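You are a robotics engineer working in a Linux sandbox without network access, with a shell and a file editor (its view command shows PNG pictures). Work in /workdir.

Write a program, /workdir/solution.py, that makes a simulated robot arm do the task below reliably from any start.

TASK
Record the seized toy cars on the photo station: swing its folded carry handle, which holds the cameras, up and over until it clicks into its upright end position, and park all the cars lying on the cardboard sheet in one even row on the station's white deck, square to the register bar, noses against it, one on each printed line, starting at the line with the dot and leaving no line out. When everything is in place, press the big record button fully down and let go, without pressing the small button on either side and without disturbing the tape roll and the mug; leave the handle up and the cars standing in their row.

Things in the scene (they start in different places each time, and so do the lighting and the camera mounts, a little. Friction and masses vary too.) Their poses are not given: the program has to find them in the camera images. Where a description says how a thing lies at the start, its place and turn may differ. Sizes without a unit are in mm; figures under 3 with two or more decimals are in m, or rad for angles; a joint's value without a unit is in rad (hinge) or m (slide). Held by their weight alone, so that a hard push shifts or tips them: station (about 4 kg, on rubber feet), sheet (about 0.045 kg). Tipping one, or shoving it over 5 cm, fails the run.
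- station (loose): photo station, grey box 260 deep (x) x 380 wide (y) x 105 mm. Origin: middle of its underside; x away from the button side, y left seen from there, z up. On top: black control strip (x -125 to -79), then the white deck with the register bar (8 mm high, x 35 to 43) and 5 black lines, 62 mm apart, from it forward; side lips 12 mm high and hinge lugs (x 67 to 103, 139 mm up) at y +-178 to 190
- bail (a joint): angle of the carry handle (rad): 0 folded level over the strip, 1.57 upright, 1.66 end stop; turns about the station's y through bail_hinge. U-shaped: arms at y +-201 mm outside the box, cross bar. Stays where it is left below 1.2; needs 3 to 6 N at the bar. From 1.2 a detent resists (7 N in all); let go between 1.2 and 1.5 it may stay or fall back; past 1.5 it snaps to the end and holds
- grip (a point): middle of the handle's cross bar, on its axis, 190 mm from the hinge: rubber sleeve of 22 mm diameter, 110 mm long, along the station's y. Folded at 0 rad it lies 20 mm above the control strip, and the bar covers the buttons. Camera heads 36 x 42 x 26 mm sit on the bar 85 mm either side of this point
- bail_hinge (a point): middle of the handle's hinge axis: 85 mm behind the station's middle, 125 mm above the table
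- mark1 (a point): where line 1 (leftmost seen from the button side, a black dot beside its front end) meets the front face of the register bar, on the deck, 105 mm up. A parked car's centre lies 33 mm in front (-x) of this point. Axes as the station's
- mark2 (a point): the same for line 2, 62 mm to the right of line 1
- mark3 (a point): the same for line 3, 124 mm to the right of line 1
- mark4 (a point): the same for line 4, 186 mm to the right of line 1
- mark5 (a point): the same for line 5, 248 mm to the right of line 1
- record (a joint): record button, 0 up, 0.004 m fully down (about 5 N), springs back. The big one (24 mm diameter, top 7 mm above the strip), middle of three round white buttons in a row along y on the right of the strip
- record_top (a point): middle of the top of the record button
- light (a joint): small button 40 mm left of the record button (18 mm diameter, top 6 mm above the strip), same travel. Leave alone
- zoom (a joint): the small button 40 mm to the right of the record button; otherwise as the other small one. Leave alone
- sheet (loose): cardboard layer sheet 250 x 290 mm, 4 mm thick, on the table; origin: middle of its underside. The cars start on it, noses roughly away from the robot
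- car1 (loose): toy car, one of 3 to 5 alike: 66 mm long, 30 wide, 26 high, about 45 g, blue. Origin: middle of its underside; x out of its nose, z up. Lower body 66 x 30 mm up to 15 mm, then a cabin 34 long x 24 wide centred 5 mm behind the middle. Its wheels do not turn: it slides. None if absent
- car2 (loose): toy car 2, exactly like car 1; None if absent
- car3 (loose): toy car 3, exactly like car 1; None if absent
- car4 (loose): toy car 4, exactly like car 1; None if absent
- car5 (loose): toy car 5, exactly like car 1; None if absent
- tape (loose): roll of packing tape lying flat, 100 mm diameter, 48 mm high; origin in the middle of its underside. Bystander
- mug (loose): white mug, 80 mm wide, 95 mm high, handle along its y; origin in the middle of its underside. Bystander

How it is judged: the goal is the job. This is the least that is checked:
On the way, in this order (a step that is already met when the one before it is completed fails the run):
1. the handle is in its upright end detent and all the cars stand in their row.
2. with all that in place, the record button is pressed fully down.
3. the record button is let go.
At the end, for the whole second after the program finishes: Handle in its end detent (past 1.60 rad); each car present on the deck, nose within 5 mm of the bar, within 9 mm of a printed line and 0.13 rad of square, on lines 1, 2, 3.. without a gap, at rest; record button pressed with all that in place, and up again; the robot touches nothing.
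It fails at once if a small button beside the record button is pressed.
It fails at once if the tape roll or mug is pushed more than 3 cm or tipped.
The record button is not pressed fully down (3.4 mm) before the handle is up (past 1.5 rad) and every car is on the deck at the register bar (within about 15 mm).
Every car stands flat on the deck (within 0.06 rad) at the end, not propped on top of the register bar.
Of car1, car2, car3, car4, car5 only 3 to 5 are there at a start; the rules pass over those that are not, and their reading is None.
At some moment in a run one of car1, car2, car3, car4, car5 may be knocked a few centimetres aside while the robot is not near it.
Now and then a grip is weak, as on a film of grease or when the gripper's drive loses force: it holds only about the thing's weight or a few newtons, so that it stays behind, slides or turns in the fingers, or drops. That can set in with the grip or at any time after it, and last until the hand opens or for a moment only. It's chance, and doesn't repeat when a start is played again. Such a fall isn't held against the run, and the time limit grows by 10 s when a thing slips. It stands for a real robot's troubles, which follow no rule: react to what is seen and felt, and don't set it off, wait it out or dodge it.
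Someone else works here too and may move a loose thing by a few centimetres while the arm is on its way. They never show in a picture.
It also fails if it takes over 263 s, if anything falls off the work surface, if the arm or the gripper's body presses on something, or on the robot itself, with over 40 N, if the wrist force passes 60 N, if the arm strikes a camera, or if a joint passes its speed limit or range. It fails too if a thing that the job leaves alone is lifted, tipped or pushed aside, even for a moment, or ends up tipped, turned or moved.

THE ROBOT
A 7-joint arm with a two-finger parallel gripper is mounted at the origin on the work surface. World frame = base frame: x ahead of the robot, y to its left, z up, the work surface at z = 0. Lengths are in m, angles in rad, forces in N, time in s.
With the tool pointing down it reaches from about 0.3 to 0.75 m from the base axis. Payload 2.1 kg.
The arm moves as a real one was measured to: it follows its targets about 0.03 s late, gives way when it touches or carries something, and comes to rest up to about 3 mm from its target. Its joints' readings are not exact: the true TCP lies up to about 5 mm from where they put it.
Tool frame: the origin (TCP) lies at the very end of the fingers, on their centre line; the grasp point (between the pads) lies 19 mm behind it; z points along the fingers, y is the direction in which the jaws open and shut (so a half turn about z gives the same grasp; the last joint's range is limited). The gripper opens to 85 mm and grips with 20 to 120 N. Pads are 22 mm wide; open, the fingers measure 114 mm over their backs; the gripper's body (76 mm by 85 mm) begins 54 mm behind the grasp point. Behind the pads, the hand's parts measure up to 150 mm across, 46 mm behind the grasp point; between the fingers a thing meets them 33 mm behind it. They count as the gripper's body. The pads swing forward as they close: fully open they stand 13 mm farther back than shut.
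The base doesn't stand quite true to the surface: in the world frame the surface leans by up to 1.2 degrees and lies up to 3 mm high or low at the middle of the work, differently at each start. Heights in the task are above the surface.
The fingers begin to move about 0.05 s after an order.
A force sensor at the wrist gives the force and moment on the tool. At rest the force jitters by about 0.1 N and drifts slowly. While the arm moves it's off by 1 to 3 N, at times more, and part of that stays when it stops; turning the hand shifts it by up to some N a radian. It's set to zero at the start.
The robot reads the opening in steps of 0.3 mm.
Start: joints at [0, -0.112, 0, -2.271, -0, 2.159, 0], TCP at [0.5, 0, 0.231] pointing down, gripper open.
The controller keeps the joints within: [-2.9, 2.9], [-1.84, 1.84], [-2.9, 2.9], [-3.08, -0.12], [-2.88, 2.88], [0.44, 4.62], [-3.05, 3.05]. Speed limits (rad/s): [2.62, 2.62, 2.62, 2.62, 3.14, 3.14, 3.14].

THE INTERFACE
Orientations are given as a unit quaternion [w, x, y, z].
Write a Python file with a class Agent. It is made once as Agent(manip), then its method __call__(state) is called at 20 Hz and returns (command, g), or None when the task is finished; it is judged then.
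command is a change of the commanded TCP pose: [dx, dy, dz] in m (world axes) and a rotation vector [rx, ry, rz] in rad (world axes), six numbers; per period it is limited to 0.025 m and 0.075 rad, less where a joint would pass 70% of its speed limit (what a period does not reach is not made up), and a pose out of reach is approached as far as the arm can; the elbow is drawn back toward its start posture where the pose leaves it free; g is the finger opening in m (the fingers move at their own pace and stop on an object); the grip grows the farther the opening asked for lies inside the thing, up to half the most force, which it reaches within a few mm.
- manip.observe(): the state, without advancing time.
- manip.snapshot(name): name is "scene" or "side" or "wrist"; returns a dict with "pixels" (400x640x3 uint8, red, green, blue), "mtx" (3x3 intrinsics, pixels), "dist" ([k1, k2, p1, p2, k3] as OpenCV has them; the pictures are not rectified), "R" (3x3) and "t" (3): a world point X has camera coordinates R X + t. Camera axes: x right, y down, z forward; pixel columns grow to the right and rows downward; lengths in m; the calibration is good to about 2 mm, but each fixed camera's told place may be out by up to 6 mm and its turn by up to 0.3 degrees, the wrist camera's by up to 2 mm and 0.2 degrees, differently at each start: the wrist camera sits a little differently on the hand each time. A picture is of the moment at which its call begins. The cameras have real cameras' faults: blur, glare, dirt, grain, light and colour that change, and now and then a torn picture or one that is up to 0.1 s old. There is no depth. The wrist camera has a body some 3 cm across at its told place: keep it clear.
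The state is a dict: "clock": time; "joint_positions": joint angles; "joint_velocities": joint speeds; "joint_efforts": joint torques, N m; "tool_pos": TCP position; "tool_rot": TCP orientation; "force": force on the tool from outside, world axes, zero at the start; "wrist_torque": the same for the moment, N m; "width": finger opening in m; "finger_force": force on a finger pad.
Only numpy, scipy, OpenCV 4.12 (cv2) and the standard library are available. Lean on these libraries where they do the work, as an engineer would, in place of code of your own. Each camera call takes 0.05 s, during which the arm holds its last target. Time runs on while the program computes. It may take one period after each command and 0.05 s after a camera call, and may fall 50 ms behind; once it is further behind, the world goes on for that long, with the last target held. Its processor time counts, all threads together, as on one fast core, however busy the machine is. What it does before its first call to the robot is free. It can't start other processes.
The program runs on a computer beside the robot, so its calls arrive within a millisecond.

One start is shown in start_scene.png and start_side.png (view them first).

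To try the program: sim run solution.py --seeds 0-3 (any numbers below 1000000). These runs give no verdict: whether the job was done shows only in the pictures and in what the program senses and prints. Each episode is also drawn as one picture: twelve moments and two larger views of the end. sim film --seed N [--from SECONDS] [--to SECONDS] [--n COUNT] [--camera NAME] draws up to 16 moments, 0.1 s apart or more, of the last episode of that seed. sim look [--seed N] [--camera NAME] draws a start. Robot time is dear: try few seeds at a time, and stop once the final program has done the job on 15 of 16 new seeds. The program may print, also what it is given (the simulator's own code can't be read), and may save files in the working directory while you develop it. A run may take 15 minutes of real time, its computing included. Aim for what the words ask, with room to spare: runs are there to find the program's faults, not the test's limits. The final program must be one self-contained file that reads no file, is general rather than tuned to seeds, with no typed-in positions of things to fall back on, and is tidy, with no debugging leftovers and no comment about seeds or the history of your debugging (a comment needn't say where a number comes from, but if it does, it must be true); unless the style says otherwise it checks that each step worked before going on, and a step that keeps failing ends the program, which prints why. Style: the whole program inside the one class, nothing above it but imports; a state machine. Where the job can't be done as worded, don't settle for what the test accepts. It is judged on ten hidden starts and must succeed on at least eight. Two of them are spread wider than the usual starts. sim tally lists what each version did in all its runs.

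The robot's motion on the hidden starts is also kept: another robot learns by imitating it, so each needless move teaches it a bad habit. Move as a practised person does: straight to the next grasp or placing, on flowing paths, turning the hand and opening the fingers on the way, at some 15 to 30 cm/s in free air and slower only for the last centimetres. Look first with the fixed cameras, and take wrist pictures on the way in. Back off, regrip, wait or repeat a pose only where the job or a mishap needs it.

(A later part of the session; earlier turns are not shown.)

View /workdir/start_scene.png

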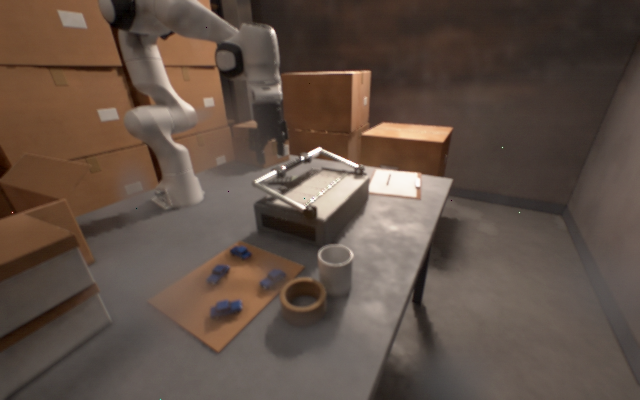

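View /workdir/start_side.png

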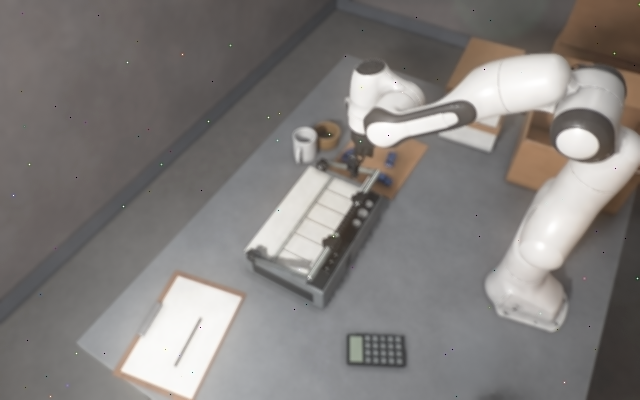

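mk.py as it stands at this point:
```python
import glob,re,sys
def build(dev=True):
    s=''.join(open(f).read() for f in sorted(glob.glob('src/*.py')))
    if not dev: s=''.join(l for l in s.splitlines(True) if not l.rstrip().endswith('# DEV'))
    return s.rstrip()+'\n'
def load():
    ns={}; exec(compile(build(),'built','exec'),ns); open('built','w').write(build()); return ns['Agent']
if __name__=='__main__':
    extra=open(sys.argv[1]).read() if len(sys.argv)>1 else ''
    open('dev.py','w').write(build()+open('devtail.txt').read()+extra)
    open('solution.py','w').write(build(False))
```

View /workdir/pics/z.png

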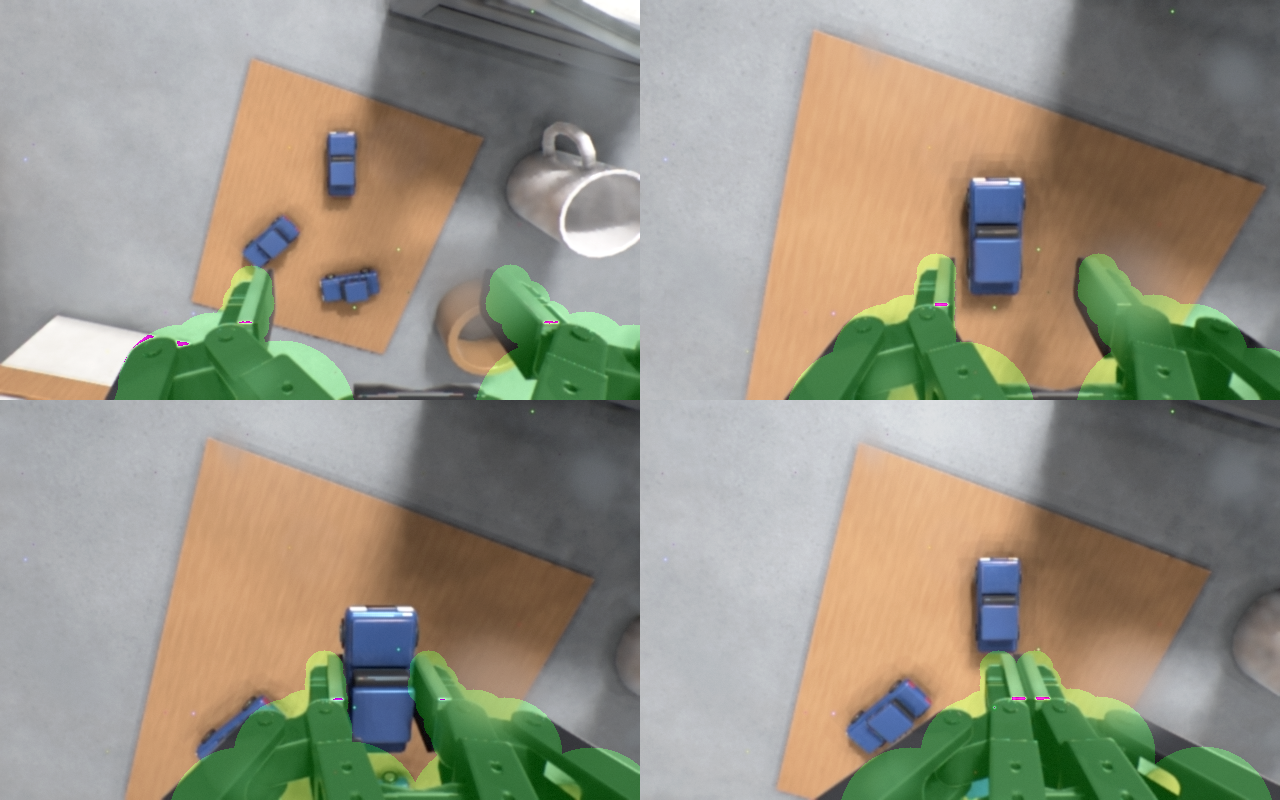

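```bash
cd /workdir; sim run dev.py --seeds 1; cat runs/0.txt | cut -c1-260 | head -220
```

```text
seed 1: stopped at 94.93 s: the program stopped with an error, or used up its computing time (94.93 s, 2.73 s of it while the program computed)
  peaks (forces smoothed over 0.04 s; joint_speed as a share of its limit): {'wrist_N': 19.16, 'joint_speed': 0.64}; upsets: ['car4 knocked at 50.6 s']
  printed:
    Traceback (most recent call last):
      File "/workdir/dev.py", line 115, in __call__
        self.dump()  # DEV
        ~~~~~~~~~^^
      File "/workdir/dev.py", line 1355, in dump
        pickle.dump((self.log, self.pics), open(f'runs/{k}.pkl', 'wb'))
        ~~~~~~~~~~~^^^^^^^^^^^^^^^^^^^^^^^^^^^^^^^^^^^^^^^^^^^^^^^^^^^^
    OSError: [Errno 27] File too large
    37.6 s: the way with a car ended changed; trying again.
    44.5 s: the way with a car ended changed; trying again.
    45.7 s: the way with a car ended changed; trying again.
    53.4 s: a sighted car could not be made out; trying again.
    55.5 s: the row is not in order; trying again.
    67.3 s: a car is missing; trying again.
    68.6 s: the car is not as it was; trying again.
    84.9 s: the way with a car ended changed; trying again.
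    86.1 s: the way with a car ended changed; trying again.
    Done at 94.9 s: handle up, 4 cars in their row, record pressed.
seed 1 drawn, picture: /workdir/pics/film_13_1.png
1 run
cat: runs/0.txt: No such file or directory
```

```bash
cd /workdir; wc src/*; ls -la runs; rm runs/*; python3 - <<'E'
s=open('devtail.txt').read()
i=s.index("        pickle.dump(")
s=s[:i]+'''        open(f'runs/{k}.txt', 'w').write(''.join(f'{lv} {t:.2f} ' + ' '.join(map(f, a)) + '\\n' for lv, t, a, f in self.lines))
        for p in self.pics: p['pixels'] = cv2.imencode('.jpg', p['pixels'], [cv2.IMWRITE_JPEG_QUALITY, 95, cv2.IMWRITE_JPEG_SAMPLING_FACTOR, cv2.IMWRITE_JPEG_SAMPLING_FACTOR_444])[1]
        pickle.dump((self.log, self.pics), open(f'runs/{k}.pkl', 'wb'))
        print('run', k)
'''
open('devtail.txt','w').write(s)
E
python3 mk.py; sim run dev.py --seeds 1; cat runs/0.txt | cut -c1-230 | head -230
```

View /workdir/pics/film_13_1.png

```text
   77   572  3833 src/a_head.py
  344  1944 18324 src/b_states.py
  316  2244 18818 src/c_motion.py
  112   596  5347 src/d_geom.py
  189  1592 12297 src/e_station.py
  297  2224 18890 src/f_cars.py
 1335  9172 77509 total
total 65544
drwxr-xr-x 2 agent agent     4096 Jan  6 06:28 .
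drwxr-xr-x 6 agent agent     4096 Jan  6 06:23 ..
-rw-r--r-- 1 agent agent 67108864 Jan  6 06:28 0.pkl
seed 1: ran (84.24 s, 1.74 s of it while the program computed)
  peaks (forces smoothed over 0.04 s; joint_speed as a share of its limit): {'wrist_N': 19.16, 'joint_speed': 0.62}; upsets: ['car4 knocked at 53.3 s']
  printed:
    37.6 s: the way with a car ended changed; trying again.
    45.9 s: the way with a car ended changed; trying again.
    47.9 s: the way with a car ended changed; trying again.
    56.2 s: a sighted car could not be made out; trying again.
    58.3 s: the row is not in order; trying again.
    Done at 82.5 s: handle up, 4 cars in their row, record pressed.
    run 0
seed 1 drawn, picture: /workdir/pics/film_14_1.png
1 run
1 0.00 handle seen at 0.000 1.830
1 0.00 station [0.521 0.256 0.   ] 0.108 (([ 0.737 -0.232] 0.050 0.095) ([ 0.794 -0.391] 0.052 0.048)) ([ 0.482 -0.271  0.017] [ 0.513 -0.162  0.017] [ 0.573 -0.291  0.017] [ 0.627 -0.163  0.017])
1 0.00 -> reach_handle
1 0.00 plan (0 0) slack 5.037 len 0.377 rooms [97.9 11.4] goal [ 0.417  0.244  0.111  0.    -0.    -1.462]
2 0.82 look ([529.8 255.    5.5] 0.091 False 0.040) (( [ 481.9 -272.    16.9] 1.467 0 0.925 1.184 S None) ( [ 513.3 -163.1   16.9] 1.349 0 0.822 0.811 S None) ( [ 576.6 -292.5   17. ] -2.674 0 0.911 1.216 S None)) 4
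2 1.52 look ([525.8 256.2   6.9] 0.102 False 0.020) () 4
2 1.73 look ([526.5 255.7   4.9] 0.104 True 0.030) () 4
2 1.93 look ([527.1 254.9   3. ] 0.106 True 0.030) () 4
1 3.08 -> swing_handle
2 3.08 swing 0.036 [0. 0. 0.] tan 0.000 give [0. 0. 0.] 20.945 22.101
2 3.12 swing 0.048 [ 1.075 -0.756 -2.897] tan -2.842 give [0. 0. 0.] 20.945 22.027
2 3.17 swing 0.066 [ 0.9 -0.9 -4.5] tan -4.410 give [0. 0. 0.] 20.945 22.016
2 3.23 swing 0.090 [ 1.6 -0.5 -6.1] tan -5.924 give [0. 0. 0.] 20.945 21.983
2 3.27 swing 0.120 [ 1.9 -0.2 -7.6] tan -7.319 give [0. 0. 0.] 20.945 21.931
2 3.33 swing 0.156 [ 0.6  0.  -7.9] tan -7.760 give [0. 0. 0.] 20.945 21.875
2 3.38 swing 0.198 [-0.2 -1.1 -7.5] tan -7.435 give [0. 0. 0.] 20.945 21.792
2 3.42 swing 0.246 [ 1.1 -0.8 -5.4] tan -4.945 give [0. 0. 0.] 20.945 21.738
2 3.48 swing 0.296 [-0.3 -1.2 -6. ] tan -5.847 give [0. 0. 0.] 20.945 21.521
2 3.52 swing 0.346 [-3.9 -0.7 -5.1] tan -6.144 give [0. 0. 0.] 20.945 21.464
2 3.58 swing 0.396 [-1.8 -2.  -5.7] tan -5.918 give [0. 0. 0.] 20.945 21.281
2 3.62 swing 0.446 [-1.7 -2.8 -4.9] tan -5.151 give [0. 0. 0.] 20.945 21.191
2 3.67 swing 0.496 [-3.675 -2.253 -3.99 ] tan -5.258 give [0. 0. 0.] 20.945 21.063
2 3.73 swing 0.546 [-3.764 -2.224 -2.884] tan -4.419 give [0. 0. 0.] 20.945 21.014
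2 3.77 swing 0.596 [-5.9 -2.4 -0.9] tan -4.047 give [-0.062 -0.052  0.046] 20.945 20.941
2 3.83 swing 0.646 [-8.  -3.6  0.2] tan -4.694 give [-0.256 -0.218  0.206] 20.945 20.908
2 3.88 swing 0.696 [-9.9 -3.   0.4] tan -6.065 give [-0.517 -0.383  0.438] 20.945 20.792
2 3.92 swing 0.746 [-10.1  -2.6  -0.4] tan -7.133 give [-0.719 -0.511  0.637] 20.945 20.467
2 3.98 swing 0.796 [-11.3  -2.3   2.2] tan -6.596 give [-1.044 -0.662  0.986] 20.945 20.497
2 4.03 swing 0.846 [-12.3  -2.4   5.3] tan -5.725 give [-1.498 -0.851  1.52 ] 20.945 20.373
2 4.08 swing 0.896 [-11.8  -2.7   7.5] tan -4.553 give [-1.983 -1.064  2.153] 20.945 20.243
2 4.12 swing 0.946 [-11.8  -3.7   9.1] tan -4.295 give [-2.484 -1.349  2.889] 20.945 20.094
2 4.17 swing 0.996 [-10.9  -3.6  10. ] tan -3.662 give [-2.951 -1.627  3.655] 20.945 19.900
2 4.22 swing 1.046 [-4.9 -2.8  4. ] tan -2.229 give [-3.04  -1.73   3.827] 20.945 19.495
2 4.28 swing 1.096 [-4.8 -2.1  7.8] tan -0.740 give [-3.2 -1.9  4.2] 20.945 20.015
2 4.33 swing 1.146 [-4.2 -2.   5.8] tan -1.466 give [-3.3 -1.9  4.5] 20.945 20.148
2 4.38 swing 1.196 [-2.3 -2.3  5.9] tan -0.020 give [-3.4 -2.   4.7] 20.945 20.194
2 4.42 swing 1.246 [-1.656 -2.528  2.125] tan -0.891 give [-3.4 -2.   4.7] 20.945 20.184
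2 4.47 swing 1.296 [-3.6 -1.4  4.3] tan -2.296 give [-3.4 -2.1  4.8] 20.945 20.777
2 4.53 swing 1.346 [-4.7 -1.4  5.6] tan -3.349 give [-3.5 -2.1  5. ] 20.945 21.344
2 4.58 swing 1.396 [-3.175 -1.296  0.955] tan -2.961 give [-3.5 -2.1  5. ] 20.945 20.723
2 4.62 swing 1.446 [-3.5 -1.5  4.1] tan -2.925 give [-3.5 -2.1  5.1] 20.945 21.612
2 4.67 swing 1.494 [-2.548 -2.342  0.674] tan -2.488 give [-3.5 -2.1  5.1] 20.945 21.569
2 4.72 swing 1.536 [ 0.52  -0.926  1.643] tan 0.577 give [-3.5 -2.1  5.1] 20.945 21.612
2 4.78 swing 1.571 [ 1.446 -1.454  2.228] tan 1.445 give [-3.5 -2.1  5.1] 20.945 21.860
2 4.83 swing 1.601 [3.364 0.022 0.262] tan 3.355 give [-3.5 -2.1  5.1] 20.945 21.974
2 4.88 swing 1.623 [ 4.3  0.  -1.9] tan 4.422 give [-3.5 -2.1  5.1] 20.945 21.591
2 4.92 swing 1.630 [ 1.325 -0.305  0.692] tan 1.282 give [-3.5 -2.1  5.1] 20.945 22.319
1 5.12 handle seen at 1.590 1.025
1 5.12 -> choose
1 5.12 -> reach_car
1 5.12 plan (0.040 0) slack 1.436 len 0.749 rooms [ 2.8 12.9] goal [ 0.626 -0.162  0.008 -0.072 -0.069 -0.807]
2 5.58 look ([526.8 256.8   3.2] 0.114 True 1.660) () 4
2 6.22 look ([527.2 253.    2.7] 0.114 True 1.660) (( [ 478.7 -268.5   16.9] 1.422 0 1.000 1.184 S None) ( [ 510.4 -161.4   16.9] 1.326 0 1.000 0.811 S None)) 4
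2 6.83 look None (( [ 479.1 -272.2   16.9] 1.411 0 1.000 1.184 S None) ( [ 510.4 -164.5   16.9] 1.328 0 1.000 0.811 S None) ( [ 571.1 -291.8   17. ] -2.667 0 0.848 1.216 S None) (T [ 623.9 -164.8   17. ] -0.820 0 0.981 1.543 S Non
2 7.47 look None (( [ 478.2 -273.7   16.9] 1.410 0 0.979 1.184 S None) ( [ 509.1 -165.5   16.9] 1.322 0 1.000 0.811 S None) ( [ 570.6 -293.6   17. ] -2.686 0 0.870 1.216 S None) (T [ 622.6 -165.2   17. ] -0.801 0 0.979 1.543 S Non
2 7.78 look None (( [ 477.6 -273.6   16.9] 1.410 0 0.979 1.184 S None) ( [ 508.6 -164.6   17.3] 1.322 0 0.958 0.811 S None) ( [ 570.  -293.7   17. ] -2.680 0 0.778 1.216 S None) (T [ 622.6 -164.8   16.9] -0.813 0 0.979 1.543 S Non
2 7.97 look None (( [ 476.7 -273.9   16.9] 1.408 0 1.000 1.184 S None) ( [ 508.1 -164.1   17.4] 1.321 0 1.000 0.811 S None) ( [ 569.3 -294.3   17. ] -2.678 0 0.761 1.216 S None) (T [ 624.2 -166.    12.8] -0.813 0 0.979 1.543 S Non
2 8.18 look None (( [ 476.  -273.9   17.5] 1.401 0 1.000 1.184 S None) ( [ 507.9 -164.6   16.2] 1.320 0 1.000 0.811 S None) ( [ 568.5 -291.7   20.7] -2.693 0 0.717 2.217 S None) (T [ 623.2 -165.4   16.2] -0.824 0 0.981 1.543 S Non
1 8.97 -> grip_car
1 9.22 grip 28.320 62.352 [-1.395 -0.074  0.693] q7 0.579 err [ 0.777  0.753  1.764 -0.512 -2.833  1.666] ground 3.230
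1 9.22 -> carry
1 9.22 plan (0 0) slack 0.193 len 0.702 rooms [3.2 4.4] goal [ 0.51   0.376  0.118  0.014 -0.102  0.114]
2 9.57 in hand [2.  0.3 4.9] change [-0.002 -0.006 -0.015] share 0.786
2 9.57 look None (( [ 507.4 -163.5   21.7] 1.320 0 0.887 0.811 - None) ( [ 568.5 -293.3   15.9] -2.669 0 0.702 2.217 - None)) 3
2 10.18 in hand [ 2.1 -0.2  5.2] change [-0.001 -0.006  0.008] share 0.692
2 10.18 look None (( [ 478.2 -274.1   17.5] 1.410 0 1.000 1.184 S None) ( [ 509.9 -165.4   14.7] 1.331 0 0.962 0.811 S None) ( [ 571.1 -296.3   15.9] -2.699 0 0.848 2.217 S None)) 3
2 10.82 in hand [ 4.8 -2.4  9.5] change [-0.001 -0.076  0.051] share 0.667
2 10.82 look ([527.4 256.4   4.6] 0.098 True 1.660) () 3
2 11.44 in hand [ 5.4 -2.8 10.8] change [0.001 0.015 0.021] share 0.656
2 11.44 look ([528.1 257.    4.9] 0.108 True 1.660) () 3
2 11.75 in hand [ 4.5 -1.6  8.6] change [-0.002 -0.001 -0.02 ] share 0.703
2 11.75 look ([529.6 257.2   4.9] 0.081 False 1.660) () 3
2 11.95 in hand [ 2.6 -1.9  7.1] change [0.009 0.066 0.022] share 0.625
2 11.95 look ([528.4 257.9   4. ] 0.098 True 1.660) () 3
2 12.15 in hand [ 2.1 -1.2  4.9] change [-0.003 -0.019 -0.006] share 0.757
2 12.15 look ([527.8 258.    3.4] 0.100 True 1.660) () 3
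1 13.05 -> set_down
1 13.40 touch True [-2.  -1.8  8.7] car z [ -0.5 123.5 101.9]
2 13.45 slide [ 0.168 -0.363  1.126] [  0.4 124.  102.3]
2 13.50 slide [-0.446 -0.067  1.079] [  0.8 123.8 102.3]
2 13.55 slide [-0.266 -0.105  1.26 ] [  1.7 123.6 102.3]
2 13.60 slide [-3.126 -0.506  2.064] [  3.1 123.4 102.3]
2 13.65 slide [-3.611 -1.654  3.504] [  3.2 123.4 102.2]
2 13.70 slide [-3.776 -0.951  0.119] [  3.2 123.4 102.6]
2 13.75 slide [-6.  -1.9  3.1] [  3.3 123.4 102.5]
1 13.90 -> choose
1 13.90 -> reach_car
1 13.90 plan (0 0) slack 2.000 len 0.710 rooms [6.  9.4] goal [ 0.51  -0.166  0.006  0.097 -0.024  1.331]
2 14.35 deck 0 -0.558 -1.443 -0.028 range 0.201 share 0.755
2 14.35 look ([527.8 257.3   3. ] 0.108 True 1.660) () 4
2 15.00 look ([528.3 257.7   5.9] 0.123 True 1.660) () 4
2 15.65 look None () 4
2 16.35 look None ((T [ 509.3 -161.2   21.8] 1.320 0 1.000 1.771 - None)) 4
2 16.55 look None ((T [ 509.  -159.5   19.5] 1.322 0 1.000 1.771 S None)) 4
2 16.75 look None ((T [ 508.6 -158.3   18.1] 1.317 0 0.849 1.771 S None) ( [ 569.1 -287.    19.3] -2.710 0 0.905 2.217 - None)) 4
1 17.55 -> grip_car
1 17.80 grip 28.320 61.697 [0.926 2.389 0.617] q7 -1.877 err [ 1.768  0.216  1.894  1.549 -1.973  1.732] ground 5.058
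1 17.80 -> carry
1 17.80 plan (0 0) slack 2.000 len 0.646 rooms [4.7 4.4] goal [ 0.519  0.319  0.121  0.014 -0.101  0.122]
2 18.15 in hand [ 1.8 -0.2  6.3] change [-0.    -0.004 -0.004] share 0.750
2 18.15 look None (( [ 570.5 -289.1   19. ] -2.685 0 0.870 2.217 S None)) 3
2 18.75 in hand [ 2.5 -0.7  7.3] change [-0.    -0.009  0.023] share 0.818
2 18.75 look None () 3
2 19.35 in hand [ 4.8 -1.2 11.5] change [ 0.    -0.071 -0.034] share 0.594
2 19.35 look ([527.9 255.9   4.4] 0.113 True 1.660) () 3
2 19.90 in hand [ 6.6 -1.5 13. ] change [-0.003  0.025  0.004] share 0.735
2 19.90 look ([528.8 257.2   4.3] 0.101 True 1.660) () 3
2 20.10 in hand [ 5.  -1.3 11. ] change [0.002 0.001 0.004] share 0.625
2 20.10 look ([528.9 257.8   4.6] 0.102 True 1.660) () 3
2 20.30 in hand [ 3.8 -2.3  9.4] change [-0.001 -0.01   0.052] share 0.625
2 20.30 deck 0 -0.773 -1.819 -0.090 range 0.254 share 0.641
2 20.30 look ([528.5 257.8   4. ] 0.103 True 1.660) () 3
1 21.15 -> set_down
1 21.60 touch True [-1.8 -1.   5.1] car z [-1.3 61.5 99.1]
2 21.65 slide [-0.134  0.187  2.482] [-0.6 61.7 99.2]
2 21.70 slide [-0.337 -0.165  1.732] [ 0.1 61.8 99.6]
2 21.75 slide [-0.436 -0.449  1.454] [ 1.  61.6 99.8]
2 21.80 slide [-0.072  0.097  1.836] [  2.4  61.5 100. ]
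2 21.85 slide [ 0.012 -0.53   1.844] [  3.8  61.3 100. ]
2 21.90 slide [-0.924 -0.509  1.616] [  5.2  61.3 100.1]
2 21.95 slide [-1.908 -0.497  1.241] [ 5.4 61.3 99.9]
1 22.10 -> choose
1 22.10 -> reach_car
1 22.10 plan (0 0) slack 1.987 len 0.756 rooms [ 5.4 11.7] goal [ 0.478 -0.275  0.009  0.099 -0.016  1.41 ]
2 22.55 deck 1 -1.151 -2.532 -0.046 range 0.203 share 0.717
2 22.55 look ([527.9 257.3   3.5] 0.107 True 1.660) () 4
2 23.20 look ([528.3 257.    6. ] 0.114 True 1.660) () 4
2 23.80 look None () 4
2 24.45 look None ((T [ 479.  -268.8   22.5] 1.425 0 1.000 1.873 - None) ( [ 570.3 -289.    20.6] -2.704 0 0.906 2.217 S None)) 4
2 24.75 look None ((T [ 477.8 -270.1   25.5] 1.413 0 0.938 1.873 S None) ( [ 569.1 -288.    20.8] -2.692 0 0.979 2.217 S None)) 4
2 24.95 look None ((T [ 477.4 -267.8   20.3] 1.415 0 1.000 1.873 - None) ( [ 569.4 -286.7   17.9] -2.693 0 0.925 2.217 S None)) 4
2 25.15 look None ((T [ 477.  -267.1   20.8] 1.413 0 0.849 1.873 S None) ( [ 570.3 -284.8   16. ] -2.687 0 0.943 2.217 S None)) 4
1 26.00 -> grip_car
1 26.25 grip 28.320 61.378 [1.347 2.231 0.383] q7 -2.159 err [ 1.499  0.104  1.669  1.168 -1.789  1.878] ground 7.765
1 26.25 -> carry
1 26.25 plan (0 0) slack 2.000 len 0.691 rooms [7.5 4.4] goal [ 0.526  0.257  0.121  0.011 -0.102  0.114]
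2 26.60 in hand [ 2.5 -0.5  7.3] change [-0.003  0.013  0.03 ] share 0.611
2 26.60 look None (( [ 570.2 -284.4   15.6] -2.686 0 0.887 2.217 S None)) 3
2 27.25 in hand [ 2.7 -0.2  7.7] change [-0.001 -0.007 -0.013] share 0.727
2 27.25 look None (( [ 571.3 -287.4   17.3] -2.735 0 0.891 2.217 S None)) 3
2 27.85 in hand [ 4.6 -0.7  9.5] change [-0.001 -0.081 -0.007] share 0.597
2 27.85 look None () 3
2 28.55 in hand [ 4.8 -0.8 10.7] change [-0.002  0.032 -0.024] share 0.535
2 28.55 deck 1 -0.204 5.052 0.088 range 0.296 share 0.615
2 28.55 look ([528.9 256.6   5. ] 0.105 True 1.660) () 3
2 28.75 in hand [ 5.1 -2.3 10.2] change [-0.002  0.006  0.089] share 0.629
2 28.75 deck 0 -3.305 1.037 -0.048 range 0.307 share 0.568
2 28.75 look ([528.9 257.3   5. ] 0.105 True 1.660) () 3
1 29.76 -> set_down
1 30.26 touch True [-0.6  0.1  4.8] car z [-1.1 -0.6 98.6]
2 30.31 slide [-0.211  0.531  2.501] [-0.6 -0.5 98.8]
2 30.36 slide [-0.092  0.416  1.333] [-0.2 -0.6 98.9]
2 30.41 slide [0.168 0.528 0.687] [ 0.6 -0.8 98.9]
2 30.46 slide [ 0.045 -0.102  1.007] [ 2.  -1.  98.8]
2 30.51 slide [ 0.116 -0.064  1.322] [ 3.7 -1.  98.8]
2 30.56 slide [0.256 0.243 1.433] [ 5.2 -1.  98.8]
2 30.61 slide [-2.362 -0.403  3.91 ] [ 5.5 -1.  98.7]
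1 30.76 -> choose
1 30.76 -> reach_car
1 30.76 plan (0 0) slack 2.000 len 0.694 rooms [ 5.6 12.9] goal [ 0.572 -0.287  0.008 -0.04   0.092 -2.735]
2 31.21 deck 2 -0.944 -5.069 -0.083 range 0.203 share 0.792
2 31.21 deck 0 -0.700 0.037 -0.086 range 0.249 share 0.676
2 31.21 look ([528.3 256.4   4.8] 0.104 True 1.660) () 4
2 31.84 look ([528.  254.9   2.4] 0.113 True 1.660) () 4
2 32.49 look None () 4
2 33.09 look None () 4
2 33.39 look None ((T [ 564.2 -291.3   17.2] -2.698 0 0.891 2.217 S None)) 4
2 33.59 look None ((T [ 563.5 -290.9   17.9] -2.705 0 0.943 2.217 S None)) 4
2 33.79 look None ((T [ 564.  -289.3   21. ] -2.693 0 0.943 2.217 S None)) 4
1 34.59 -> grip_car
1 34.84 grip 28.025 62.293 [-2.987  2.441  0.709] q7 2.212 err [ 1.936  0.055  1.859 -1.059 -0.565  1.99 ] ground 7.981
1 34.84 -> carry
1 34.84 plan (0 0) slack 2.000 len 0.637 rooms [7.2 4.4] goal [ 0.53   0.193  0.117  0.014 -0.101  0.113]
2 35.19 in hand [4.3 0.1 7.6] change [-0.001 -0.    -0.006] share 0.597
2 35.19 look None () 3
2 35.79 in hand [4.5 0.2 8.3] change [-0.002  0.004 -0.007] share 0.719
2 35.79 look None () 3
2 36.39 in hand [ 5.4 -0.   8.5] change [-0.002 -0.004 -0.   ] share 0.848
2 36.39 look None () 3
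2 36.99 in hand [ 5.6 -0.1  8.7] change [ 0.001 -0.002  0.   ] share 0.818
2 36.99 look ([527.1 255.1   5.6] 0.094 True 1.660) () 3
2 37.24 in hand [ 9.1 -2.3 14.2] change [ 0.    -0.066  0.043] share 0.629
2 37.24 look ([527.5 255.7   5.5] 0.103 True 1.660) () 3
2 37.44 in hand [11.4 -3.2 16.6] change [-0.001 -0.089  0.043] share 0.514
2 37.44 deck 2 0.043 -2.729 -0.038 range 0.269 share 0.630
2 37.44 look ([526.2 256.3   4.9] 0.120 True 1.660) () 3
2 37.64 in hand [ 3.7 -2.2 10.5] change [0.011 0.944 0.021] share 0.552
2 37.64 deck 1 -0.814 -3.693 -0.009 range 0.292 share 0.696
2 37.64 look ([527.9 256.2   5.3] 0.107 True 1.660) () 3
1 37.64 -> carry
1 37.64 plan (0 0) slack 6.080 len 0.617 rooms [47.  -8.6] goal [ 0.561 -0.291  0.023 -0.001  0.024  0.008]
2 38.14 in hand [ 2.1 -0.6 12.9] change [0.011 0.072 0.052] share 0.538
2 38.14 look ([528.9 256.1   3.9] 0.114 True 1.660) () 3
2 38.74 in hand [-0.6  0.4 14.5] change [-0.011  0.148 -0.03 ] share 0.565
2 38.74 look None () 4
2 39.34 in hand [ 2.   3.  19.3] change [ 0.005 -0.008 -0.04 ] share 0.833
2 39.34 look None () 6
2 39.74 in hand [ 3.2  3.3 21.5] change [ 0.004 -0.001 -0.088] share 0.801
2 39.74 look None () 8
2 39.94 in hand [ 2.7  4.1 21. ] change [ 0.002  0.007 -0.016] share 0.784
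2 39.94 look None () 7
2 40.14 in hand [ 2.2  4.4 20.2] change [ 0.001 -0.004 -0.01 ] share 0.767
2 40.14 look None () 7
1 40.89 -> set_down
1 41.54 touch True [-0.3 -0.1  4.7] car z [ -27.9 -546.4   -6.6]
1 41.69 -> choose
1 41.69 -> reach_car
1 41.69 plan (0 0) slack 2.000 len 0.153 rooms [14.3 12.9] goal [ 0.573 -0.289  0.01   0.012 -0.099  0.119]
2 41.79 look None ((T [ 567.2 -286.1   16. ] 0.045 0 0.733 0.622 - None)) 8
2 41.99 look None ((T [ 567.5 -286.1   14.5] 0.046 0 0.826 1.646 S None)) 8
2 42.19 look None ((T [ 565.5 -287.7   16.6] 0.052 0 0.925 1.646 S None)) 8
1 43.29 -> grip_car
1 43.54 grip 28.320 62.398 [-0.394  0.099  0.585] q7 -0.637 err [ 1.042 -1.81   1.29  -0.386 -3.268  1.695] ground 3.649
1 43.54 -> carry
1 43.54 plan (0 0) slack 2.000 len 0.643 rooms [5.3 4.4] goal [ 0.534  0.194  0.118  0.011 -0.104  0.114]
2 43.89 in hand [-0.1 -0.7  5.6] change [ 0.001 -0.024  0.006] share 0.849
2 43.89 look None () 7
2 44.49 in hand [-0.2 -0.3  5.5] change [-0.    -0.015 -0.013] share 0.788
2 44.49 look None () 5
2 45.09 in hand [ 0.4 -0.9  7.8] change [ 0.001 -0.012  0.004] share 0.656
2 45.09 look None () 5
2 45.64 in hand [ 1.6 -1.4 11.1] change [0.001 0.048 0.016] share 0.597
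2 45.64 look ([529.1 256.3   4.3] 0.097 True 1.660) () 5
2 45.85 in hand [ 3.8 -1.2 19.5] change [0.025 0.822 0.019] share 0.938
2 45.85 deck 2 -1.908 -1.523 -0.026 range 0.272 share 0.587
2 45.85 look ([528.7 257.4   3. ] 0.105 True 1.660) () 4
1 45.85 -> carry
1 45.85 plan (0 0) slack 6.063 len 0.590 rooms [37.  -9.6] goal [ 0.56  -0.289  0.027  0.009 -0.072  0.092]
2 46.35 in hand [ 4.6 -0.4 22.2] change [ 0.007  0.019 -0.05 ] share 0.871
2 46.35 look ([528.  256.3   4. ] 0.115 True 1.660) () 4
```

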